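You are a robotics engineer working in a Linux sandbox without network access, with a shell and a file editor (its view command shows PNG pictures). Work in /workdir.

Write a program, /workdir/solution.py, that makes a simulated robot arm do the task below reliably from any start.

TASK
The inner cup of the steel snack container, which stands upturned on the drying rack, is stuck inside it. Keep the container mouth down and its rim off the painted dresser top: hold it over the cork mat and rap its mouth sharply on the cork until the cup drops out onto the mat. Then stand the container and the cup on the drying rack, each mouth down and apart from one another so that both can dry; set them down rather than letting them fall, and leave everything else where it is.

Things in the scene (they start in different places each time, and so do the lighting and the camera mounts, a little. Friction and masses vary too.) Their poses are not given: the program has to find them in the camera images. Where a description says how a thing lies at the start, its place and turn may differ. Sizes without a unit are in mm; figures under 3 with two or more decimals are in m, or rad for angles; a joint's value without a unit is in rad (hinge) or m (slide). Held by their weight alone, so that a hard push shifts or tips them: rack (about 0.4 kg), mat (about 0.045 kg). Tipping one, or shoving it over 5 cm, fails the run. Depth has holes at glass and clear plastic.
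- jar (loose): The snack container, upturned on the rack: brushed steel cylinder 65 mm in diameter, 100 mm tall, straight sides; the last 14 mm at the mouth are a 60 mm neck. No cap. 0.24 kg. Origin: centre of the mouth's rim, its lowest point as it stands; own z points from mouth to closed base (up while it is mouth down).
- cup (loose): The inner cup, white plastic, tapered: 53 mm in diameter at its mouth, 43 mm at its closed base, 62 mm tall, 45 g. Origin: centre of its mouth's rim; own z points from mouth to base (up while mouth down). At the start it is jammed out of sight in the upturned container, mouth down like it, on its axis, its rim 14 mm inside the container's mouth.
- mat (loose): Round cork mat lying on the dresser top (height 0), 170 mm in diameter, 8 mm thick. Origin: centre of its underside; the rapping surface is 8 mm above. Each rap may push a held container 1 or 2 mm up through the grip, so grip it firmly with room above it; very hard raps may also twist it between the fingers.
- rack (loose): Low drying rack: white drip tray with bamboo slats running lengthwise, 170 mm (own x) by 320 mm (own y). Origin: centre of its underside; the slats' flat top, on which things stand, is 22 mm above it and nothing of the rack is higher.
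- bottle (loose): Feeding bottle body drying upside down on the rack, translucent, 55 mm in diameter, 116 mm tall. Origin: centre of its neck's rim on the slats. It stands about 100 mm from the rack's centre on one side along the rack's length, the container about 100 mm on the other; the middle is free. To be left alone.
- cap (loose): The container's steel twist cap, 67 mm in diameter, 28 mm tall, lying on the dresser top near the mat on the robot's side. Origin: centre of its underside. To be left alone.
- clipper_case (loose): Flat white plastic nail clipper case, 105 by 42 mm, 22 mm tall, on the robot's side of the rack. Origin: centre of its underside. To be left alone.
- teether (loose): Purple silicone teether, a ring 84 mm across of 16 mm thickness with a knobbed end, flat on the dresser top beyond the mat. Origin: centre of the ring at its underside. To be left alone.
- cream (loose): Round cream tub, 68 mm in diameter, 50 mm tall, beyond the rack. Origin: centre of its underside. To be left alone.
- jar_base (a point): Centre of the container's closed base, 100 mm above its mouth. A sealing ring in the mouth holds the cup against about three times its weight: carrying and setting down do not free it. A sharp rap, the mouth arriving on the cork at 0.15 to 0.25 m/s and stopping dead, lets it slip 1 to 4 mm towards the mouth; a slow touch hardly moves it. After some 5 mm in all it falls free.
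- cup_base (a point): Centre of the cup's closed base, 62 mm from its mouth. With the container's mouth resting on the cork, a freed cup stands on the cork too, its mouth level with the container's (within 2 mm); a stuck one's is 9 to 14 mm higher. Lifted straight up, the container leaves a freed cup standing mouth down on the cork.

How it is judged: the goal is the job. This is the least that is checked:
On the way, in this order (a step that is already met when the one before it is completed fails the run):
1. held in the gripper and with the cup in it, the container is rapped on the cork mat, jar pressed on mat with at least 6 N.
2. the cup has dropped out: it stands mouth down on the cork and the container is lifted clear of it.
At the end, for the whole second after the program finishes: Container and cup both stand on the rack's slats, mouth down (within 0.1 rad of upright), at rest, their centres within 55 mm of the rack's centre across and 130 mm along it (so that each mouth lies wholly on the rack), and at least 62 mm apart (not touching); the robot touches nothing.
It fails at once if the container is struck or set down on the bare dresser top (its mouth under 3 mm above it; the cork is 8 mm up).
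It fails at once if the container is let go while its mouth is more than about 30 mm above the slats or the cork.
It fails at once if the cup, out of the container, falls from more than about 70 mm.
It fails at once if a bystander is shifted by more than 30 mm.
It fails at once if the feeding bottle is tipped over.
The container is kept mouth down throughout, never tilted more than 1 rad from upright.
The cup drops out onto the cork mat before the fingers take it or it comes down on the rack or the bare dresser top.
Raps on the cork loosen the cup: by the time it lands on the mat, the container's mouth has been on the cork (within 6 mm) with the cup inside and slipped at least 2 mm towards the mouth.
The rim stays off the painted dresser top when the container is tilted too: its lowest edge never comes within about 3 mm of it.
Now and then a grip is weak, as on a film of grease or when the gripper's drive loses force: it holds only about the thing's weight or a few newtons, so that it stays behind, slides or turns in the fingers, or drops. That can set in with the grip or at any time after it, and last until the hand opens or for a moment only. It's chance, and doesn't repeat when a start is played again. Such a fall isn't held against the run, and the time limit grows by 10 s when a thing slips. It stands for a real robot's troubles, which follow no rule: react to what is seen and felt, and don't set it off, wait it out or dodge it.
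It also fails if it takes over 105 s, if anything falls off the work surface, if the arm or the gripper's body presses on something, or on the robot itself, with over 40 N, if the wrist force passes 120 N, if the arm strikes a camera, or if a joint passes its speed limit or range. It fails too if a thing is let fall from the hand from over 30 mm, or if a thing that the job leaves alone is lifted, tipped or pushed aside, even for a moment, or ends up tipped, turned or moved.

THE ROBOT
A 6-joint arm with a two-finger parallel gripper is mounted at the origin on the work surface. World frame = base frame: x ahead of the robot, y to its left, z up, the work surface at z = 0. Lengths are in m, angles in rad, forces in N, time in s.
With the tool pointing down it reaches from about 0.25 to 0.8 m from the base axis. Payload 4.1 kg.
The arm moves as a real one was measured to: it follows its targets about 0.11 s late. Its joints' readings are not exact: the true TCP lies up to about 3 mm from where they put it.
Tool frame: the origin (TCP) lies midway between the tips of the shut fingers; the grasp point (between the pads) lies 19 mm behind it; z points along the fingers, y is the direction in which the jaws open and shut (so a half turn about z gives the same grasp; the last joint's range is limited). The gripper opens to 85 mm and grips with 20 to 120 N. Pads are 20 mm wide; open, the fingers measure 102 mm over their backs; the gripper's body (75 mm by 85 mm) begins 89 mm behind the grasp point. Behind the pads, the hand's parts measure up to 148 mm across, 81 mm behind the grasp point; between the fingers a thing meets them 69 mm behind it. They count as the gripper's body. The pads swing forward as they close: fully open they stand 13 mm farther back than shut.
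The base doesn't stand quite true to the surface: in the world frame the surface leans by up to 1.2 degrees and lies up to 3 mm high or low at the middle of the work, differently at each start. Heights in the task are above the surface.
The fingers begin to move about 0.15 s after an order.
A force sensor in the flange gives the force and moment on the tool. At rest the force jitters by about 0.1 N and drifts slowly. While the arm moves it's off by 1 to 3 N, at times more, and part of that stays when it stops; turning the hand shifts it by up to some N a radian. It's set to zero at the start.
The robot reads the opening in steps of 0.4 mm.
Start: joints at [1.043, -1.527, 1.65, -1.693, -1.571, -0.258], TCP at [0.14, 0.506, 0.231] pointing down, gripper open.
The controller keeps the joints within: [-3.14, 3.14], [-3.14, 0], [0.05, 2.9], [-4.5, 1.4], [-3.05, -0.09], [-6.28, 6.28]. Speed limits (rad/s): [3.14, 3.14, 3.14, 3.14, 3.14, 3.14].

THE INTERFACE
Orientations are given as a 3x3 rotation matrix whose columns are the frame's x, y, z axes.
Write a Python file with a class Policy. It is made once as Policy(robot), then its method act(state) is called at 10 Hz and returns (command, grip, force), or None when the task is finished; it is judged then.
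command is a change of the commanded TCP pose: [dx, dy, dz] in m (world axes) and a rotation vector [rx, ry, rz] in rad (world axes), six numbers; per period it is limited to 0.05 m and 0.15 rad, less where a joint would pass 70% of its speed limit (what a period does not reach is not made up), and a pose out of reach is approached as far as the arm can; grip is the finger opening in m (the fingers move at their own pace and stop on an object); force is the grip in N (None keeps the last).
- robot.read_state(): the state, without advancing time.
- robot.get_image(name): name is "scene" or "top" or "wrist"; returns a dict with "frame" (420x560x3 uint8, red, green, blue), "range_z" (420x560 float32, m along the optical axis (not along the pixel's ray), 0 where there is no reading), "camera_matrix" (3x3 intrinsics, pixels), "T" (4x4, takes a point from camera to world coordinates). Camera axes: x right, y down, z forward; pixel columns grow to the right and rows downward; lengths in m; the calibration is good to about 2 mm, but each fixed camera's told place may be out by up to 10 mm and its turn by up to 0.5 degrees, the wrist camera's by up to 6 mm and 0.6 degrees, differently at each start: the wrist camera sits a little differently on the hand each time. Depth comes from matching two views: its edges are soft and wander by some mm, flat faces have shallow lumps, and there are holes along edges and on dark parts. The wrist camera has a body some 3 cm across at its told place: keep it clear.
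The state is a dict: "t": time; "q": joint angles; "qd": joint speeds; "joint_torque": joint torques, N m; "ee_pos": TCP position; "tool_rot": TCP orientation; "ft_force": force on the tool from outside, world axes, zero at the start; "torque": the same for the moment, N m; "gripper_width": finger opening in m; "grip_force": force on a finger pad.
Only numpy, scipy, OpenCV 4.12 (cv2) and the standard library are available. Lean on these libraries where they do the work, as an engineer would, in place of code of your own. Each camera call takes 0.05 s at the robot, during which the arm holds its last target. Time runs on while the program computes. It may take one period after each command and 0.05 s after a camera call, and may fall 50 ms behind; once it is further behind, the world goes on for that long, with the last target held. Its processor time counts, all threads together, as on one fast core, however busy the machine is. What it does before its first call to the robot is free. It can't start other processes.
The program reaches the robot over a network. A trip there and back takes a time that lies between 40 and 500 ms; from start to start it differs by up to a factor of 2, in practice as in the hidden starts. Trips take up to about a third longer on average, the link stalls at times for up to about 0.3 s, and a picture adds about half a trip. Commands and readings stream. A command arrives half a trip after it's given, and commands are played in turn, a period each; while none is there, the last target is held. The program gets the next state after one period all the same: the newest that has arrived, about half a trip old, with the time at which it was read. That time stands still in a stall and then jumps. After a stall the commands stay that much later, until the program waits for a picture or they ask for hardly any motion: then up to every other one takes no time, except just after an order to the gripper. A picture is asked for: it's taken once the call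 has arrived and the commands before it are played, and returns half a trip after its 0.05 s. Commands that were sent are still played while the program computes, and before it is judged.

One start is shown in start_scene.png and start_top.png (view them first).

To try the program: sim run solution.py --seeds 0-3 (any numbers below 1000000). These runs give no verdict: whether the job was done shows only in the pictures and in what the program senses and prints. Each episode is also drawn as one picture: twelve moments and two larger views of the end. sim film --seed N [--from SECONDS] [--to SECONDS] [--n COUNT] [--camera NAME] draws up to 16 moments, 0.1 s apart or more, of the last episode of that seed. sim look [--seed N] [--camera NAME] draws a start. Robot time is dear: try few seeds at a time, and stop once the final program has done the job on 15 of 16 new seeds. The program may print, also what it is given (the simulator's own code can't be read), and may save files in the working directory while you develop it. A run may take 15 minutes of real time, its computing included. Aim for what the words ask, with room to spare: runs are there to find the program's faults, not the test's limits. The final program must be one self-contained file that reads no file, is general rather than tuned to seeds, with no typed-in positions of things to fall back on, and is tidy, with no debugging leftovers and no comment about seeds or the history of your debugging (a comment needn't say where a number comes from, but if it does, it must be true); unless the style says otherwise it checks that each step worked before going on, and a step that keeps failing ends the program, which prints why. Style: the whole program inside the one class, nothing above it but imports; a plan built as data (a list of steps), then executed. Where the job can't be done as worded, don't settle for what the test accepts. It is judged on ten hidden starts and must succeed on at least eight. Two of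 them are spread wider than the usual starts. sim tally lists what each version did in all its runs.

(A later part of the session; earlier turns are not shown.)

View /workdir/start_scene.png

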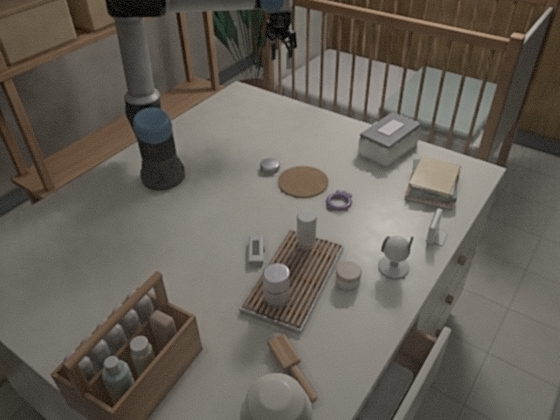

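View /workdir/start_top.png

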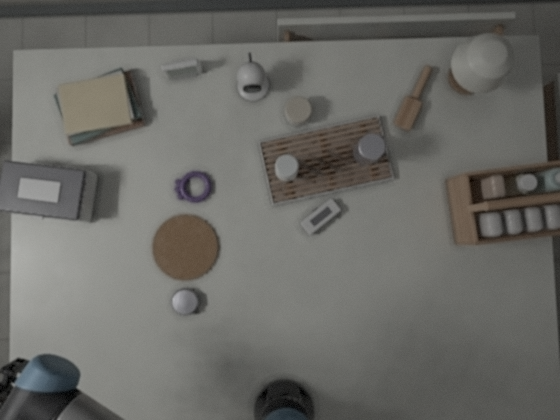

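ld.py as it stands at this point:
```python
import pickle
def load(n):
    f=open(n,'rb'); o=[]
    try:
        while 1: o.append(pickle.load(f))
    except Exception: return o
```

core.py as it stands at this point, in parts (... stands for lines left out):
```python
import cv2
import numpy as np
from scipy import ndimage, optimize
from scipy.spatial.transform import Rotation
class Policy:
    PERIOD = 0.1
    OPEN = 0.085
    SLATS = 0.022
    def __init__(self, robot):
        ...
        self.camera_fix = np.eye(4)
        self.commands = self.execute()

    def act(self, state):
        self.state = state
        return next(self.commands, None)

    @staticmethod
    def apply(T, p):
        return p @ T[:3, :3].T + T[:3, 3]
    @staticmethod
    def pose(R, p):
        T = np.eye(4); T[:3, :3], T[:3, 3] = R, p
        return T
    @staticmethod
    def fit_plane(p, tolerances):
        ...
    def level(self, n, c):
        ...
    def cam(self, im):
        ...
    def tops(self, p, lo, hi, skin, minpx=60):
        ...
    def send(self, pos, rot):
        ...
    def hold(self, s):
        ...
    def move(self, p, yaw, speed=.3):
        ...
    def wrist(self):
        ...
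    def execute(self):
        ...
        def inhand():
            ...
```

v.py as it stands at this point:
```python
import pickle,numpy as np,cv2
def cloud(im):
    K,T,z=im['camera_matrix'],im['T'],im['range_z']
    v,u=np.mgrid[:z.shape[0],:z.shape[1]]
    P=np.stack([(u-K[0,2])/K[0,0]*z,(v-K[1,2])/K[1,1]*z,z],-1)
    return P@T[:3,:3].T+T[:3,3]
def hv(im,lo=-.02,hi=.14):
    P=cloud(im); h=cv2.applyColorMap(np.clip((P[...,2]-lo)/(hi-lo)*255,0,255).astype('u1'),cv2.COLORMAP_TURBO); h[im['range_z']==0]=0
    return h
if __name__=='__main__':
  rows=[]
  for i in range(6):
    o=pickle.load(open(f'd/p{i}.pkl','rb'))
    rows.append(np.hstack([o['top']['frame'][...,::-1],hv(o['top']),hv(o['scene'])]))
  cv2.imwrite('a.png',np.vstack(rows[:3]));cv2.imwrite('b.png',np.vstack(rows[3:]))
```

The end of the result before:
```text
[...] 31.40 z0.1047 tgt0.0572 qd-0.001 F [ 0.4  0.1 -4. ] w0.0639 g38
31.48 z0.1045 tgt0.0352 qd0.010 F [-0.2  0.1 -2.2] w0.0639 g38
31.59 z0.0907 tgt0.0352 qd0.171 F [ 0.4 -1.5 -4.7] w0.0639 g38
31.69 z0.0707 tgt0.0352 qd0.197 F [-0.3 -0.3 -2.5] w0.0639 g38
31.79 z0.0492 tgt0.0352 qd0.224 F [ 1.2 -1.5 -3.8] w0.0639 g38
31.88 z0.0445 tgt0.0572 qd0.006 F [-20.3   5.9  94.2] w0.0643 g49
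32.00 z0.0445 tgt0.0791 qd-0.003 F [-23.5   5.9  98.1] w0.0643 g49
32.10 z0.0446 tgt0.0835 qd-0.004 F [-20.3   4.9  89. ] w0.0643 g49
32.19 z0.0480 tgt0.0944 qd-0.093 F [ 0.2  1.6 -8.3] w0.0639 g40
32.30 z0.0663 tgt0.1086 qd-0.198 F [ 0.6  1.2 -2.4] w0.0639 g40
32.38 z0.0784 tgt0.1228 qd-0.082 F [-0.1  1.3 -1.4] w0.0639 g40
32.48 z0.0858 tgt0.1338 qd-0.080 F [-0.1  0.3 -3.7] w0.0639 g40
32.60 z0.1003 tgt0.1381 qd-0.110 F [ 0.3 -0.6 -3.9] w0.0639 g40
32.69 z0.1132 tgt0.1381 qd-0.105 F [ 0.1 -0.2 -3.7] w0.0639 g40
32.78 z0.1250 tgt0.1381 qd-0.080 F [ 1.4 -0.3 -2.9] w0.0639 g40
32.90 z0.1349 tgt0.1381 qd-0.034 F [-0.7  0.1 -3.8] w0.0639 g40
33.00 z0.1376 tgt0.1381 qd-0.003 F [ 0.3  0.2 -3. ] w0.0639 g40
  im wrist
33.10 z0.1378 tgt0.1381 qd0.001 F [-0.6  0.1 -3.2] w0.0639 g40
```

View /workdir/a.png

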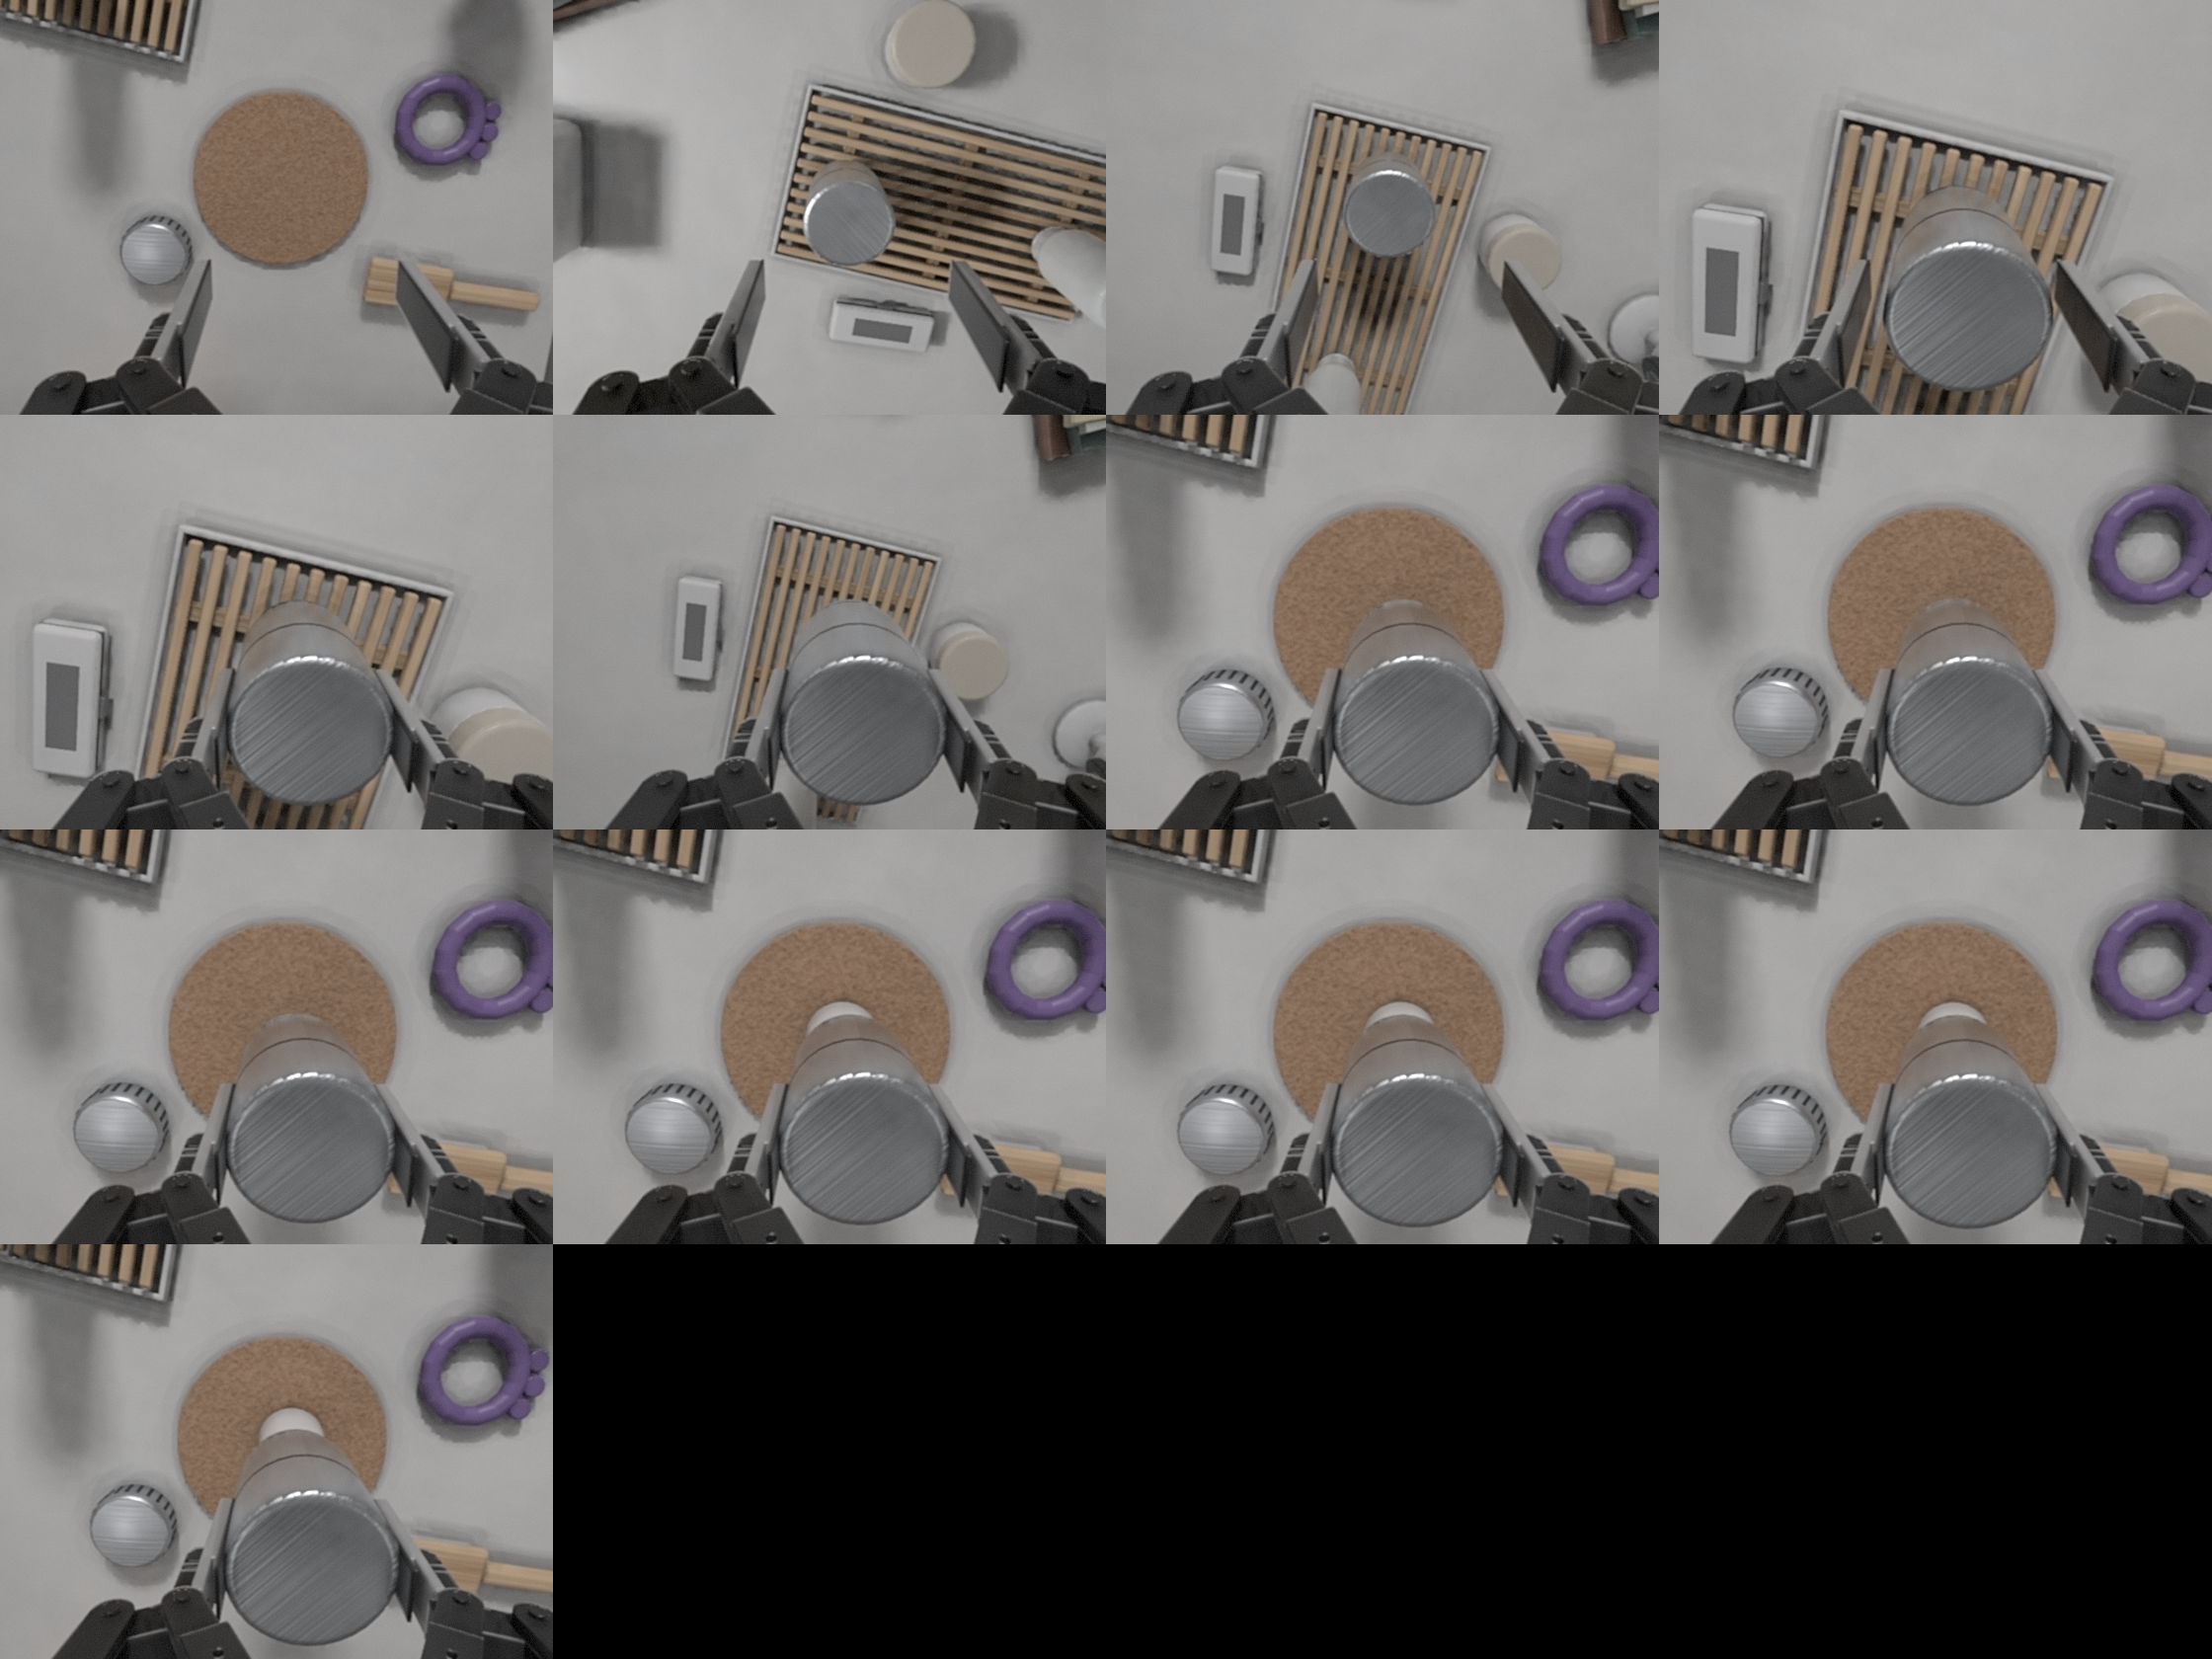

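```bash
cd /workdir; cat > solution.py <<'E'
from collections import Counter, deque
from itertools import permutations
from types import SimpleNamespace

import cv2
import numpy as np
from scipy import ndimage, optimize, sparse
from scipy.sparse.csgraph import dijkstra
from scipy.spatial.transform import Rotation


class Policy:
    """Raps the stuck cup out of the container and stands both on the rack.

    Positions are in the rack frame: origin on the dresser top under the rack's
    centre, x along the rack, z normal to the dresser. A step is a generator of
    commands that raises Setback when its own check fails.
    """

    class Setback(Exception):
        """A step did not have the effect it was meant to have."""

    PERIOD = 0.1
    MAX_SETBACKS = 3
    UP = np.array([0.0, 0.0, 1.0])
    TOOL_DOWN = np.diag([1.0, -1.0, -1.0])      # jaws open across the rack
    REACH = (0.28, 0.78)

    RACK_HALF = np.array([0.160, 0.085])
    SLATS = 0.022
    CORK = 0.008
    MAT_DIAMETER = 0.170
    BOTTLE_HEIGHT = 0.116
    JAR_BERTH = 0.100                           # from the rack's centre, along it

    OPEN = 0.085
    # For contact the grip is eased, so that the thing slides in the fingers
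    # before the wrist is overloaded, even if the link stalls in mid-stroke.
    CONTACT_GRIP = 24.0
    BUMP_FORCE = 15.0
    TOUCH_FORCE = 4.0

    VIEW_HEIGHT = 0.21
    TEST_LIFT = 0.015
    WIND_UP = 0.055                             # a freed cup shows under the rim from here
    # Targets for the mouth above the cork, one per period. The arm trails its
    # target, so the stroke aims below the cork to arrive at about 0.2 m/s.
    STROKE = (0.049, 0.031, 0.009, -0.013, 0.009, 0.031)
    MAX_RAPS = 8

    CELL = 0.01
    MAP_CELLS = 141
    SIDE_MARGIN = 0.012
    HEADROOM = 0.015
    # Boxes round the hand: half length in x and y, underside above the TCP.
    HAND = ((0.012, 0.048, 0.0), (0.020, 0.060, 0.035), (0.040, 0.074, 0.075), (0.100, 0.030, 0.170))

    def __init__(self, robot):
        self.robot = robot
        self.state = robot.read_state()
        self.target = self.pose(self.state["tool_rot"], self.state["ee_pos"])
        self.grip, self.force = self.OPEN, self.CONTACT_GRIP
        self.frame = np.eye(4)                  # rack frame to world
        self.mount = np.eye(4)                  # wrist camera to tool, as told
        self.mount_fix = np.eye(4)              # its correction, in the tool frame
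        self.heights = None                     # height map of all that stays put
        self.spots = {}                         # places to bring a mouth to
        self.things = {
            "container": self.new_thing(0.100, 0.065, 0.065, depth=0.048, grip=50.0, carry_z=0.063),
            "cup": self.new_thing(0.062, 0.043, 0.053, depth=0.032, grip=30.0, carry_z=0.055),
        }
        self.commands = self.execute(self.build_plan())

    def act(self, state):
        self.state = state
        return next(self.commands, None)

    @staticmethod
    def new_thing(height, base, width, depth, grip, carry_z):
        """Sizes, how deep and hard to grip, how high to carry, and what is known of it."""
        return SimpleNamespace(
            height=height, base=base, width=width, depth=depth, grip=grip, carry_z=carry_z,
            top=None, axis=None,                # base centre and axis where it last stood
            rest=None,                          # where it stands or is next to be set down
            held_top=None, held_axis=None)      # base centre and axis in the tool frame

    # ------------------------------------------------------------------ plan

    def build_plan(self):
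        """A list of steps, each with the steps that prepare another try at it."""
        def step(action, *args, recovery=()):
            return SimpleNamespace(action=action, args=args, recovery=list(recovery),
                                   name=" ".join((action.__name__,) + args))

        def handling(name, spot):
            find = [step(self.let_go, name), step(self.locate, name)]
            grasp = step(self.grasp, name, recovery=find)
            carry = step(self.carry, name, spot, recovery=find + [grasp])
            return grasp, carry, find + [grasp, carry]

        def racking(name):
            _, carry, again = handling(name, name + " berth")
            set_down = step(self.set_down, name, recovery=again)
            return [carry, set_down, step(self.confirm, name, recovery=again + [set_down])]

        grasp_jar, jar_to_mat, again = handling("container", "mat")
        rap = step(self.rap, recovery=again)
        rack_jar = racking("container")
        return [
            step(self.survey),
            step(self.calibrate),
            grasp_jar,
            jar_to_mat,
            rap,
            step(self.lift_off_cup, recovery=again + [rap]),
            *rack_jar,
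            step(self.locate, "cup"),
            handling("cup", "cup berth")[0],
            *racking("cup"),
            rack_jar[-1],
        ]

    def execute(self, plan):
        queue, setbacks = deque(plan), Counter()
        while queue:
            step = queue.popleft()
            try:
                yield from step.action(*step.args)
            except self.Setback as why:
                setbacks[step.name] += 1
                if setbacks[step.name] > self.MAX_SETBACKS:
                    print(f"Stopping: '{step.name}' keeps failing: {why}")
                    return
                print(f"{self.state['t']:.1f} s, '{step.name}': {why}; trying again")
                queue.extendleft(reversed(step.recovery + [step]))
        print("Done: the container and the cup stand mouth down on the rack.")

    # ----------------------------------------------------------------- steps

    def survey(self):
        """Find rack, container and mat from overhead, and map what is in the way."""
        yield from self.wait(self.PERIOD)
        self.mount = np.linalg.inv(self.target) @ self.robot.get_image("wrist")["T"]
        image = self.robot.get_image("top")
        world = self.apply(image["T"], self.cloud(image))
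        reach = np.hypot(world[..., 0], world[..., 1])
        ahead = (reach > 0.2) & (reach < 0.9) & (world[..., 0] > 0.1)
        normal, origin = self.fit_plane(world[ahead & (abs(world[..., 2]) < 0.05)][::7],
                                        (0.02, 0.01, 0.006, 0.004, 0.004))
        level = self.pose(self.turn(self.UP, normal), origin)
        points = self.apply(np.linalg.inv(level), world)
        points[~ahead | (points[..., 2] > 0.3)] = np.nan

        rack, jar_top, bottle_top = self.find_rack(points)
        self.frame = level @ rack
        to_rack = np.linalg.inv(rack)
        points, jar_top, bottle_top = (self.apply(to_rack, p) for p in (points, jar_top, bottle_top))
        jar = self.things["container"]
        jar.top = np.r_[jar_top[:2], self.SLATS + jar.height]
        berth = np.copysign(self.JAR_BERTH, jar_top[0])
        self.spots = {
            "mat": np.r_[self.find_mat(points, image["frame"]), self.CORK],
            "container berth": np.array([berth, 0.0, self.SLATS]),
            "cup berth": np.array([(berth + bottle_top[0]) / 2, 0.0, self.SLATS]),
        }
        self.heights = self.height_map(points)
        self.heights[self.within(jar_top, jar.width / 2 + 0.02)] = self.SLATS

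    def calibrate(self):
        """View the container at two wrist angles. What turns with the hand is the
        wrist camera's error; what does not fixes the rack frame for the arm."""
        jar = self.things["container"]
        self.mount_fix = np.eye(4)
        aim, turns, tops, normals = jar.top, [], [], []
        for yaw in (-np.pi / 2, 0.0):
            yield from self.travel(aim, self.VIEW_HEIGHT, yaw)
            view = yield from self.look()
            seen = self.find_standing(view.points, jar, aim)
            if seen is None:
                raise self.Setback("the wrist camera does not see the container")
            aim = seen[0]
            dresser = view.points[abs(view.points[..., 2]) < 0.025][::9]
            normals.append(self.fit_plane(dresser, (0.012, 0.006, 0.003, 0.002, 0.002))[0])
            turns.append(view.tool[:3, :2])
            tops.append(aim)
        difference = (turns[0] - turns[1])[:2]
        lean = np.linalg.solve(difference, (normals[1] - normals[0])[:2])
        shift = np.linalg.solve(difference, (tops[1] - tops[0])[:2])
        if np.linalg.norm(shift) > 0.02 or np.linalg.norm(lean) > 0.035:
            raise self.Setback("the two views of the container disagree")
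        pivot = self.apply(np.linalg.inv(view.tool), aim)
        tilt = self.turn(-self.UP, np.r_[lean, -1.0])
        self.mount_fix = self.pose(tilt, pivot - tilt @ pivot + np.r_[shift, 0.0])
        level = self.turn(self.UP, normals[1] + turns[1] @ lean)
        self.frame = self.frame @ self.pose(level, aim + turns[1] @ shift - level @ jar.top)
        jar.axis, jar.rest = self.UP, jar.top - jar.height * self.UP

    def locate(self, name):
        """Look straight down on a thing, from higher up if it is not where expected."""
        thing = self.things[name]
        aim, height = thing.top, self.VIEW_HEIGHT
        for _ in range(3):
            yield from self.travel(aim, height)
            view = yield from self.look()
            seen = self.find_standing(view.points, thing, aim)
            if seen is None:
                aim, height = aim - [0.04, 0.0, 0.0], height + 0.1
            elif height > self.VIEW_HEIGHT or np.linalg.norm((seen[0] - aim)[:2]) > 0.02:
                aim, height = seen[0], self.VIEW_HEIGHT
                thing.top = aim
            else:
                thing.top, thing.axis = seen
                thing.rest = thing.top - thing.height * thing.axis
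                return
        raise self.Setback(f"the {name} is not to be seen standing mouth down")

    def grasp(self, name):
        """Grip a thing from above, along its axis, and try the grip with a short lift."""
        thing = self.things[name]
        axis = thing.axis if self.tilt(thing.axis) > 0.06 else self.UP
        rotation = self.turn(self.UP, axis) @ self.TOOL_DOWN
        yield from self.glide([thing.top + 0.015 * axis], rotation)
        yield from self.glide([thing.top - thing.depth * axis], rotation, 0.12, self.bump_guard())
        yield from self.wait(0.2)
        self.grip, self.force = 0.0, thing.grip
        yield from self.wait(2.5, lambda: self.state["grip_force"] > 0.7 * thing.grip)
        yield from self.wait(0.2)
        self.check_width(thing)
        yield from self.glide([self.tcp() + self.TEST_LIFT * self.UP], rotation, 0.1)
        yield from self.inspect_hold(thing)
        self.check_hold(thing, slide=0.004)

    def carry(self, name, spot):
        """Bring the held thing over a spot, low and round what is in the way."""
        thing = self.things[name]
        start, goal = self.mouth(thing), self.spots[spot]
        self.force = thing.grip
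        if np.linalg.norm((goal - start)[:2]) < 0.015:
            goal = np.r_[start[:2], goal[2]]
        thing.rest = goal
        route = self.route(thing, start, goal)
        bumped = self.bump_guard()

        def guard():
            self.check_width(thing)
            bumped()

        yield from self.move_mouth(thing, route[:1], 0.15, guard)
        yield from self.move_mouth(thing, route, 0.22, guard)

    def rap(self):
        """Rap the mouth on the cork, looking under the rim after each stroke."""
        jar = self.things["container"]
        self.force = self.CONTACT_GRIP
        for raps in range(self.MAX_RAPS + 1):
            yield from self.move_mouth(jar, [jar.rest + self.WIND_UP * self.UP], 0.2)
            view = yield from self.inspect_hold(jar)
            jar.rest[2] = self.support_height(view, jar.rest)
            self.check_hold(jar, slide=0.017)
            if self.cup_shows(view, jar.rest):
                print(f"The cup is out after {raps} raps.")
                return
            if raps < self.MAX_RAPS:
                for height in self.STROKE:
                    rotation, offset = self.upright_pose(jar)
                    yield self.command(rotation, jar.rest + height * self.UP + offset)
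        raise self.Setback("the cup is still stuck")

    def lift_off_cup(self):
        """Lift the container straight up until it is clear of the cup."""
        jar, cup = self.things["container"], self.things["cup"]
        self.force = jar.grip
        yield from self.move_mouth(jar, [jar.rest + (cup.height + self.HEADROOM) * self.UP], 0.1)
        view = yield from self.inspect_hold(jar)
        if not self.cup_shows(view, jar.rest):
            raise self.Setback("the cup is not on the cork")
        self.check_hold(jar, slide=0.02)
        cup.top = jar.rest + cup.height * self.UP

    def set_down(self, name):
        """Lower the held thing until its support is felt, and let go."""
        thing = self.things[name]
        self.force = self.CONTACT_GRIP
        view = yield from self.inspect_hold(thing)
        thing.rest[2] = self.support_height(view, thing.rest)
        unloaded = self.state["ft_force"][2]

        def touching():
            return self.state["ft_force"][2] - unloaded > self.TOUCH_FORCE

        yield from self.move_mouth(thing, [thing.rest + 0.004 * self.UP], 0.12)
        for press in (0.001, 0.0025, 0.004):
            yield from self.move_mouth(thing, [thing.rest - press * self.UP], 0.015)
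            yield from self.wait(1.0, touching)
            if touching():
                break
        thing.top = thing.rest + thing.height * self.UP
        yield from self.open_hand()

    def let_go(self, name):
        """Empty the hand after a setback; what it still holds is set down properly."""
        thing = self.things[name]
        if self.grip == self.OPEN:
            return
        try:
            yield from self.inspect_hold(thing)
            if np.linalg.norm((self.mouth(thing) - thing.rest)[:2]) > 0.03:
                self.spots["nearest"] = thing.rest
                yield from self.carry(name, "nearest")
            yield from self.set_down(name)
        except self.Setback:
            if self.between_fingers(thing):
                raise
            yield from self.open_hand()

    def confirm(self, name):
        """Check that a thing stands upright on the slats, near its berth."""
        thing = self.things[name]
        yield from self.locate(name)
        miss = thing.rest - self.spots[name + " berth"]
        if np.linalg.norm(miss[:2]) > 0.02 or abs(miss[2]) > 0.006 or self.tilt(thing.axis) > 0.07:
            raise self.Setback(f"the {name} does not stand upright at its place on the rack")

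    # -------------------------------------------------------------- the hold

    def between_fingers(self, thing):
        return thing.base - 0.008 < self.state["gripper_width"] < thing.width + 0.008

    def check_width(self, thing):
        if not self.between_fingers(thing):
            raise self.Setback("it is not between the fingers")
        thing.top = self.apply(np.linalg.inv(self.frame), self.state["ee_pos"])

    def inspect_hold(self, thing):
        """Measure how the thing sits in the hand; returns the view."""
        view = yield from self.look()
        self.check_width(thing)
        flip = self.pose(self.TOOL_DOWN, np.zeros(3))
        points = self.apply(flip @ np.linalg.inv(view.tool), view.points)
        points[(abs(points[..., 1]) > thing.base / 2 - 0.004) | (abs(points[..., 0]) > 0.06)] = np.nan
        faces = [f for f in self.flat_faces(points, -0.005, 0.09, 0.0015) if f[2] > 0.6 * thing.base]
        if not faces:
            raise self.Setback("its base is not seen in the hand")
        top, axis, _ = max(faces, key=lambda face: face[2])
        thing.held_top, thing.held_axis = self.TOOL_DOWN @ top, self.TOOL_DOWN @ axis
        return view

    def check_hold(self, thing, slide):
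        slid = -thing.held_top[2] - thing.depth
        if abs(slid) > slide:
            raise self.Setback(f"it has slid {slid * 1000:+.0f} mm in the fingers")
        if self.tilt(-thing.held_axis) > 0.12:
            raise self.Setback("it has turned in the fingers")
        if self.state["grip_force"] < 0.6 * self.force:
            raise self.Setback("the grip has lost its force")

    def mouth(self, thing):
        """Where the held thing's mouth is at the present target."""
        tool = np.linalg.inv(self.frame) @ self.target
        return self.apply(tool, thing.held_top - thing.height * thing.held_axis)

    def upright_pose(self, thing):
        """The tool rotation that holds the thing upright, and the TCP's offset from its mouth."""
        rotation = self.TOOL_DOWN @ self.turn(thing.held_axis, -self.UP)
        return rotation, thing.height * self.UP - rotation @ thing.held_top

    # ---------------------------------------------------------------- motion

    def command(self, rotation, position):
        """The command that moves the target to this pose in the rack frame."""
        before, self.target = self.target, self.frame @ self.pose(rotation, position)
        spin = Rotation.from_matrix(self.target[:3, :3] @ before[:3, :3].T).as_rotvec()
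        return np.r_[self.target[:3, 3] - before[:3, 3], spin], self.grip, self.force

    def wait(self, seconds, until=lambda: False):
        for _ in range(round(seconds / self.PERIOD)):
            if until():
                return
            yield np.zeros(6), self.grip, self.force

    def tcp(self):
        return self.apply(np.linalg.inv(self.frame), self.target[:3, 3])

    def glide(self, waypoints, rotation, speed=0.35, guard=lambda: None):
        """Move the TCP along a polyline, starting and stopping smoothly."""
        path = np.vstack([self.tcp(), waypoints])
        along = np.r_[0.0, np.cumsum(np.linalg.norm(np.diff(path, axis=0), axis=1))]
        start = self.frame[:3, :3].T @ self.target[:3, :3]
        spin = Rotation.from_matrix(rotation @ start.T).as_rotvec()
        seconds = max(1.5 * along[-1] / speed, 1.2 * np.linalg.norm(spin), np.sqrt(5 * along[-1]))
        for t in np.linspace(0, 1, int(seconds / self.PERIOD) + 2)[1:]:
            guard()
            share = t * t * (3 - 2 * t)
            position = [np.interp(share * along[-1], along, column) for column in path.T]
            yield self.command(Rotation.from_rotvec(share * spin).as_matrix() @ start, position)

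    def move_mouth(self, thing, waypoints, speed, guard=lambda: None):
        rotation, offset = self.upright_pose(thing)
        yield from self.glide(np.asarray(waypoints) + offset, rotation, speed, guard)

    def travel(self, over, height, yaw=0.0):
        """Back the empty hand out along its fingers, then swing round the base to a point."""
        tool = np.linalg.inv(self.frame) @ self.target
        rise = self.VIEW_HEIGHT - tool[2, 3]
        if rise > 0.01:
            yield from self.glide([tool[:3, 3] - rise * tool[:3, 2]], tool[:3, :3], 0.25)
        ends = np.array([self.target[:3, 3], self.apply(self.frame, np.r_[over[:2], height])])
        polar = np.c_[np.hypot(ends[:, 0], ends[:, 1]), np.arctan2(ends[:, 1], ends[:, 0]), ends[:, 2]]
        radius, bearing, z = np.linspace(*polar, 20).T
        arc = np.c_[radius * np.cos(bearing), radius * np.sin(bearing), z]
        rotation = Rotation.from_euler("z", yaw).as_matrix() @ self.TOOL_DOWN
        yield from self.glide(self.apply(np.linalg.inv(self.frame), arc), rotation, 0.4)

    def open_hand(self):
        self.grip = self.OPEN
        yield from self.wait(2.5, lambda: self.state["gripper_width"] > self.OPEN - 0.006)

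    def bump_guard(self):
        before = np.array(self.state["ft_force"])

        def guard():
            if np.linalg.norm(self.state["ft_force"] - before) > self.BUMP_FORCE:
                raise self.Setback("the hand has met something")
        return guard

    # ---------------------------------------------------------------- routes

    def cell_centres(self):
        ticks = (np.arange(self.MAP_CELLS) - self.MAP_CELLS // 2) * self.CELL
        return np.stack(np.meshgrid(ticks, ticks, indexing="ij"), axis=-1)

    def cell_of(self, points):
        cells = np.rint(points[..., :2] / self.CELL).astype(int) + self.MAP_CELLS // 2
        return tuple(np.clip(cells, 0, self.MAP_CELLS - 1).T)

    def within(self, centre, radius):
        return np.linalg.norm(self.cell_centres() - centre[:2], axis=-1) < radius

    def height_map(self, points):
        points = points[np.isfinite(points[..., 2])]
        heights = np.zeros((self.MAP_CELLS, self.MAP_CELLS))
        np.maximum.at(heights, self.cell_of(points), points[:, 2])
        return heights

    def route(self, thing, start, goal):
        """Waypoints for the held thing's mouth: a short way that needs little height."""
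        heights = self.heights.copy()
        for other in self.things.values():
            if other is not thing and other.top is not None:
                heights[self.within(other.top, other.width / 2 + self.CELL / 2)] = other.top[2]
        radius = round((thing.width / 2 + self.SIDE_MARGIN) / self.CELL)
        disc = cv2.getStructuringElement(cv2.MORPH_ELLIPSE, (2 * radius + 1,) * 2)
        blocked = cv2.dilate(heights, disc)
        tcp_above_mouth = self.upright_pose(thing)[1][2]
        for half_x, half_y, underside in self.HAND:
            size = [2 * round((half + self.SIDE_MARGIN) / self.CELL) + 1 for half in (half_x, half_y)]
            blocked = np.maximum(blocked, ndimage.maximum_filter(heights, size) - underside - tcp_above_mouth)
        needed = np.maximum(blocked + self.HEADROOM, thing.carry_z)

        centres = self.cell_centres()
        off_rack = (abs(centres) > self.RACK_HALF + self.CELL).any(axis=-1)
        over_bystander = cv2.dilate(((heights > 0.015) & off_rack).astype(float), disc)
        reach = np.linalg.norm(centres @ self.frame[:2, :2].T + self.frame[:2, 3], axis=-1)
        cost = (1 + 2 * over_bystander + (needed - thing.carry_z) / 0.002
                + 50 * ((reach < self.REACH[0]) | (reach > self.REACH[1])))
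        cells = self.cheapest_path(ndimage.gaussian_filter(cost, 1.2), self.cell_of(start), self.cell_of(goal))
        track = np.vstack([start[:2], centres[cells][1:-1], goal[:2]])
        padded = np.pad(track, ((10, 10), (0, 0)), mode="reflect", reflect_type="odd")
        track = ndimage.gaussian_filter1d(padded, 2.0, axis=0)[10:-10]
        apart = np.linalg.norm(track[:, None] - track[None], axis=-1)
        return np.c_[track, (needed[self.cell_of(track)] - 0.7 * apart).max(axis=1)]

    @staticmethod
    def cheapest_path(cost, start, goal):
        """Row and column indices of the cheapest 8-connected path over a grid."""
        index = np.arange(cost.size).reshape(cost.shape)
        links = ((index[:-1], index[1:], 1.0), (index[:, :-1], index[:, 1:], 1.0),
                 (index[:-1, :-1], index[1:, 1:], 2 ** 0.5), (index[:-1, 1:], index[1:, :-1], 2 ** 0.5))
        tails, heads, weights = np.hstack([
            (a.ravel(), b.ravel(), length * (cost.flat[a] + cost.flat[b]).ravel()) for a, b, length in links])
        graph = sparse.csr_matrix((weights, (tails.astype(int), heads.astype(int))), shape=(cost.size,) * 2)
        _, onward = dijkstra(graph, directed=False, indices=index[goal], return_predecessors=True)
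        path = [index[start]]
        while path[-1] != index[goal]:
            path.append(onward[path[-1]])
        return np.unravel_index(path, cost.shape)

    # ------------------------------------------------------------ perception

    def look(self):
        """Let the arm settle and take a wrist picture: points, colours and tool pose."""
        yield from self.wait(0.3)
        image = self.robot.get_image("wrist")
        self.state = self.robot.read_state()
        tool = image["T"] @ np.linalg.inv(self.mount)
        at_rest = abs(np.asarray(self.state["qd"])).max() < 0.005
        if at_rest and np.linalg.norm(tool[:3, 3] - self.target[:3, 3]) > 0.003:
            self.target = tool                  # the controller has cut a move short
        tool = np.linalg.inv(self.frame) @ tool
        points = self.apply(tool @ self.mount_fix @ self.mount, self.cloud(image))
        return SimpleNamespace(points=points, colours=image["frame"], tool=tool)

    @staticmethod
    def cloud(image):
        """Every pixel as a point in the camera frame, NaN where there is no reading."""
        intrinsics, z = image["camera_matrix"], cv2.medianBlur(image["range_z"], 3)
        z[z <= 0] = np.nan
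        rows, columns = np.indices(z.shape)
        return np.dstack([(columns - intrinsics[0, 2]) / intrinsics[0, 0] * z,
                          (rows - intrinsics[1, 2]) / intrinsics[1, 1] * z, z])

    def flat_faces(self, points, low, high, noise):
        """Centre, normal and equivalent diameter of each upward face between two heights."""
        normals = np.cross(np.roll(points, 2, 0) - np.roll(points, -2, 0),
                           np.roll(points, 2, 1) - np.roll(points, -2, 1))
        upward = abs(normals[..., 2]) > 0.75 * np.linalg.norm(normals, axis=-1)
        labels, _ = ndimage.label(ndimage.binary_opening(upward & (points[..., 2] > low) & (points[..., 2] < high)))
        faces = []
        for label, box in enumerate(ndimage.find_objects(labels), 1):
            box = tuple(slice(max(s.start - 5, 0), s.stop + 5) for s in box)
            core = labels[box] == label
            if core.sum() < 100:
                continue
            normal, origin = self.fit_plane(points[box][core], (0.03, 2 * noise, noise))
            plane = self.pose(self.turn(self.UP, normal), origin)
            near = self.apply(np.linalg.inv(plane), points[box][ndimage.binary_dilation(core, iterations=5)])
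            outline = (near[abs(near[:, 2]) < noise, :2] * 1000).astype(np.float32)
            moments = cv2.moments(cv2.convexHull(outline)) if len(outline) > 50 else {"m00": 0}
            if moments["m00"] > 0:
                centre = np.array([moments["m10"], moments["m01"], 0.0]) / moments["m00"] / 1000
                faces.append((self.apply(plane, centre), normal, 2 * np.sqrt(moments["m00"] / np.pi) / 1000))
        return faces

    def find_standing(self, points, thing, near):
        """Base centre and axis of the thing where it stands mouth down, or None."""
        faces = self.flat_faces(points, thing.height - 0.012, thing.height + self.SLATS + 0.016, 0.0015)
        fitting = [(top, axis) for top, axis, diameter in faces
                   if abs(diameter - thing.base + 0.002) < 0.006 and top[2] < thing.height + self.SLATS + 0.012]
        return min(fitting, key=lambda face: np.linalg.norm((face[0] - near)[:2]), default=None)

    def find_rack(self, points):
        """The rack's pose, and the tops of the container and the bottle that stand on it."""
        raised = self.height_map(points)
        raised = ndimage.gaussian_filter(np.clip((raised - 0.008) / 0.008, 0, 1), 0.7)
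        edge = np.linspace(-0.9, 0.9, 24)
        sides = np.vstack([np.c_[edge, np.full(24, s)] for s in (-1, 1)]
                          + [np.c_[np.full(12, s), edge[::2]] for s in (-1, 1)])
        outward = 0.008 * np.fix(sides)

        def placed(x):
            return self.pose(Rotation.from_euler("z", x[2]).as_matrix(), [x[0], x[1], 0.0])

        def misfit(x):
            def sample(local):
                spots = local @ placed(x)[:2, :2].T + x[:2]
                return ndimage.map_coordinates(raised, spots.T / self.CELL + self.MAP_CELLS // 2, order=1)
            return np.mean(sample(sides * self.RACK_HALF + outward) - sample(sides * self.RACK_HALF - outward))

        jar_z, bottle_z = self.SLATS + self.things["container"].height, self.SLATS + self.BOTTLE_HEIGHT
        tops = [top for top, _, diameter in self.flat_faces(points, 0.105, 0.155, 0.005) if 0.035 < diameter < 0.08]
        best = None
        for jar, bottle in permutations(tops, 2):
            span = (jar - bottle)[:2]
            if abs(jar[2] - jar_z) < 0.008 and abs(bottle[2] - bottle_z) < 0.008 and 0.14 < np.hypot(*span) < 0.27:
                guess = np.r_[(jar + bottle)[:2] / 2, np.arctan2(span[1], span[0]) % np.pi]
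                coarse = optimize.brute(misfit, [(g - r, g + r) for g, r in zip(guess, (0.03, 0.03, 0.24))],
                                        Ns=7, finish=None)
                fit = optimize.minimize(misfit, coarse, method="Nelder-Mead", options={
                    "initial_simplex": np.vstack([coarse, coarse + np.diag([0.005, 0.005, 0.04])])})
                if best is None or fit.fun < best[0].fun:
                    best = fit, jar, bottle
        if best is None or best[0].fun > -0.4:
            raise self.Setback("no rack with container and bottle is seen")
        return placed(best[0].x), best[1], best[2]

    def find_mat(self, points, colours):
        """The centre of the low, cork-coloured disc of the mat's size."""
        hsv = cv2.cvtColor(cv2.blur(colours, (3, 3)), cv2.COLOR_RGB2HSV)
        low = abs(points[..., 2] - self.CORK) < 0.007
        plain = np.median(hsv[..., 1][abs(points[..., 2]) < 0.003])
        cork = low & (hsv[..., 0] < 28) & (hsv[..., 1] > plain + 35)
        labels, count = ndimage.label(ndimage.binary_opening(ndimage.binary_closing(cork), iterations=3))
        for label in range(1, count + 1):
            spots = points[labels == label][:, :2]
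            spots = spots[np.isfinite(spots[:, 0])]
            if len(spots) > 1500:
                centre, radius = cv2.minEnclosingCircle(spots.astype(np.float32))
                if abs(2 * radius - self.MAT_DIAMETER) < 0.025:
                    return np.array(centre)
        raise self.Setback("the cork mat is not seen")

    def support_height(self, view, spot):
        """The height of the cork or the slats' tops round a spot."""
        offset = view.points - spot
        distance = np.hypot(offset[..., 0], offset[..., 1])
        heights = view.points[(distance > 0.035) & (distance < 0.06) & (abs(offset[..., 2]) < 0.012), 2]
        if len(heights) < 300:
            raise self.Setback("nothing to stand on is seen below")
        return np.median(heights[abs(heights - np.percentile(heights, 80)) < 0.0015])

    @staticmethod
    def cup_shows(view, spot):
        """Whether something pale stands on the cork under the container's rim."""
        offset = view.points - spot
        distance = np.hypot(offset[..., 0], offset[..., 1])
        saturation = cv2.cvtColor(view.colours, cv2.COLOR_RGB2HSV)[..., 1]
        cork = np.median(saturation[(distance < 0.065) & (abs(offset[..., 2]) < 0.003)])
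        wall = (distance < 0.04) & (offset[..., 2] > 0.003) & (offset[..., 2] < 0.03) & (saturation < 0.7 * cork)
        return ndimage.binary_opening(wall, np.ones((4, 4))).sum() > 80

    # -------------------------------------------------------------- geometry

    @staticmethod
    def pose(rotation, position):
        transform = np.eye(4)
        transform[:3, :3], transform[:3, 3] = rotation, position
        return transform

    @staticmethod
    def apply(transform, points):
        return points @ transform[:3, :3].T + transform[:3, 3]

    @staticmethod
    def turn(source, destination):
        """The smallest rotation that takes one direction to another."""
        return Rotation.align_vectors(destination, source)[0].as_matrix()

    @staticmethod
    def tilt(axis):
        return np.arctan2(np.hypot(axis[0], axis[1]), axis[2])

    @staticmethod
    def fit_plane(points, tolerances):
        """Normal and z-axis crossing of a roughly level plane, dropping outliers in stages."""
        design = np.c_[points[:, :2], np.ones(len(points))]
        plane = np.array([0.0, 0.0, np.median(points[:, 2])])
        for tolerance in tolerances:
            keep = abs(design @ plane - points[:, 2]) < tolerance
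            if keep.sum() >= 3:
                plane = np.linalg.lstsq(design[keep], points[keep, 2], rcond=None)[0]
        normal = np.array([-plane[0], -plane[1], 1.0])
        return normal / np.linalg.norm(normal), np.array([0.0, 0.0, plane[2]])
E
python3 - <<'E'
s=open('/workdir/solution.py').read()
# the height map is centred on the frame's origin, so the rack search is centred on each candidate pair
old=s[s.index("    def find_rack"):s.index("    def find_mat")]
new='''    def find_rack(self, points):
        """The rack's pose, and the tops of the container and the bottle that stand on it."""
        jar_z, bottle_z = self.SLATS + self.things["container"].height, self.SLATS + self.BOTTLE_HEIGHT
        tops = [top for top, _, diameter in self.flat_faces(points, 0.105, 0.155, 0.005) if 0.035 < diameter < 0.08]
        for jar, bottle in permutations(tops, 2):
            span = (jar - bottle)[:2]
            if abs(jar[2] - jar_z) < 0.008 and abs(bottle[2] - bottle_z) < 0.008 and 0.14 < np.hypot(*span) < 0.27:
                guess = self.planar_pose(*(jar + bottle)[:2] / 2, np.arctan2(span[1], span[0]) % np.pi)
                correction, contrast = self.fit_rack_outline(self.apply(np.linalg.inv(guess), points))
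                if contrast > 0.4:
                    return guess @ correction, jar, bottle
        raise self.Setback("no rack with container and bottle is seen")

    def fit_rack_outline(self, points):
        """The pose near the origin at which the rack's rectangle best parts raised from flat."""
        raised = ndimage.gaussian_filter(np.clip(self.height_map(points) / 0.008 - 1, 0, 1), 0.7)
        edge = np.linspace(-0.9, 0.9, 25)
        sides = np.vstack([np.c_[edge, np.full(25, s)] for s in (-1, 1)]
                          + [np.c_[np.full(13, s), edge[::2]] for s in (-1, 1)])
        borders = np.stack([sides * self.RACK_HALF + step * np.fix(sides) for step in (0.012, -0.004)])

        def misfit(x):
            cells = (borders @ self.planar_pose(*x)[:2, :2].T + x[:2]) / self.CELL + self.MAP_CELLS // 2
            outside, inside = ndimage.map_coordinates(raised, np.moveaxis(cells, -1, 0), order=1)
            return np.mean(outside - inside)

        coarse = optimize.brute(misfit, [(-0.03, 0.03), (-0.03, 0.03), (-0.24, 0.24)], Ns=7, finish=None)
        simplex = np.vstack([coarse, coarse + np.diag([0.005, 0.005, 0.04])])
        fit = optimize.minimize(misfit, coarse, method="Nelder-Mead", options={"initial_simplex": simplex})
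        return self.planar_pose(*fit.x), -fit.fun

'''
s=s.replace(old,new)
s=s.replace('''    @staticmethod
    def apply(''','''    def planar_pose(self, x, y, yaw):
        return self.pose(Rotation.from_euler("z", yaw).as_matrix(), [x, y, 0.0])

    @staticmethod
    def apply(''')
open('/workdir/solution.py','w').write(s)
E
cat > off.py <<'E'
import pickle,numpy as np,cv2,time,glob,sys
from solution import Policy
from ld import load
class R:
    def __init__(s,o): s.o=o
    def read_state(s): return s.o['st']
    def get_image(s,n): return s.o[n]
T=[]
for i in range(6):
    o=pickle.load(open(f'd/p{i}.pkl','rb')); P=Policy(R(o)); t=time.time(); list(P.survey()); t=time.time()-t
    jar,cup=P.things['container'],P.things['cup']
    for th in (jar,cup): th.held_top=np.array([0,0,-th.depth]); th.held_axis=-P.UP
    t1=time.time();r1=P.route(jar,jar.top,P.spots['mat']);t1=time.time()-t1; cup.top=P.spots['mat']+[0,0,.062]; r2=P.route(jar,P.spots['mat'],P.spots['container berth'])
    print(round(t,2),round(t1,2),jar.top.round(3),{k:v.round(3) for k,v in P.spots.items()})
    jar.top=P.spots['container berth']+[0,0,.1]; r3=P.route(cup,P.spots['mat'],P.spots['cup berth']); print('   ',[r[:,2].max().round(3) for r in (r1,r2,r3)])
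    im=cv2.resize(o['top']['frame'][...,::-1],None,fx=1.5,fy=1.5)
    def pr(p):
        c=P.apply(np.linalg.inv(o['top']['T'])@P.frame,np.array(p))@o['top']['camera_matrix'].T; return (c[:,:2]/c[:,2:]*1.5).astype('i4')
    cv2.polylines(im,[pr([[a*.16,b*.085,.02] for a,b in((1,1),(1,-1),(-1,-1),(-1,1))])],True,(0,255,0))
    for r,c in zip((r1,r2,r3),((0,0,255),(0,255,255),(255,0,0))): cv2.polylines(im,[pr(r*[1,1,0]+[0,0,.02])],False,c,2)
    T.append(im[50:500,100:740])
cv2.imwrite('a.png',np.vstack([np.hstack(T[:3]),np.hstack(T[3:])]))
E
python3 off.py
```

View /workdir/a.png

```text
0.1 0.01 [0.102 0.002 0.122] {'mat': array([-0.291,  0.131,  0.008]), 'container berth': array([0.1  , 0.   , 0.022]), 'cup berth': array([-0.005,  0.   ,  0.022])}
    [np.float64(0.063), np.float64(0.085), np.float64(0.055)]
0.07 0.01 [0.102 0.002 0.122] {'mat': array([-0.251, -0.191,  0.008]), 'container berth': array([0.1  , 0.   , 0.022]), 'cup berth': array([0.   , 0.   , 0.022])}
    [np.float64(0.063), np.float64(0.085), np.float64(0.055)]
0.07 0.01 [0.114 0.003 0.122] {'mat': array([ 0.452, -0.058,  0.008]), 'container berth': array([0.1  , 0.   , 0.022]), 'cup berth': array([-0.002,  0.   ,  0.022])}
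    [np.float64(0.063), np.float64(0.085), np.float64(0.055)]
0.08 0.01 [-0.1   -0.003  0.122] {'mat': array([-0.258, -0.24 ,  0.008]), 'container berth': array([-0.1  ,  0.   ,  0.022]), 'cup berth': array([-0.003,  0.   ,  0.022])}
    [np.float64(0.063), np.float64(0.085), np.float64(0.055)]
0.07 0.01 [0.108 0.003 0.122] {'mat': array([0.363, 0.034, 0.008]), 'container berth': array([0.1  , 0.   , 0.022]), 'cup berth': array([0.   , 0.   , 0.022])}
    [np.float64(0.063), np.float64(0.085), np.float64(0.055)]
0.08 0.01 [-0.094  0.011  0.122] {'mat': array([ 0.36 , -0.138,  0.008]), 'container berth': array([-0.1  ,  0.   ,  0.022]), 'cup berth': array([0.006, 0.   , 0.022])}
    [np.float64(0.063), np.float64(0.085), np.float64(0.055)]
```

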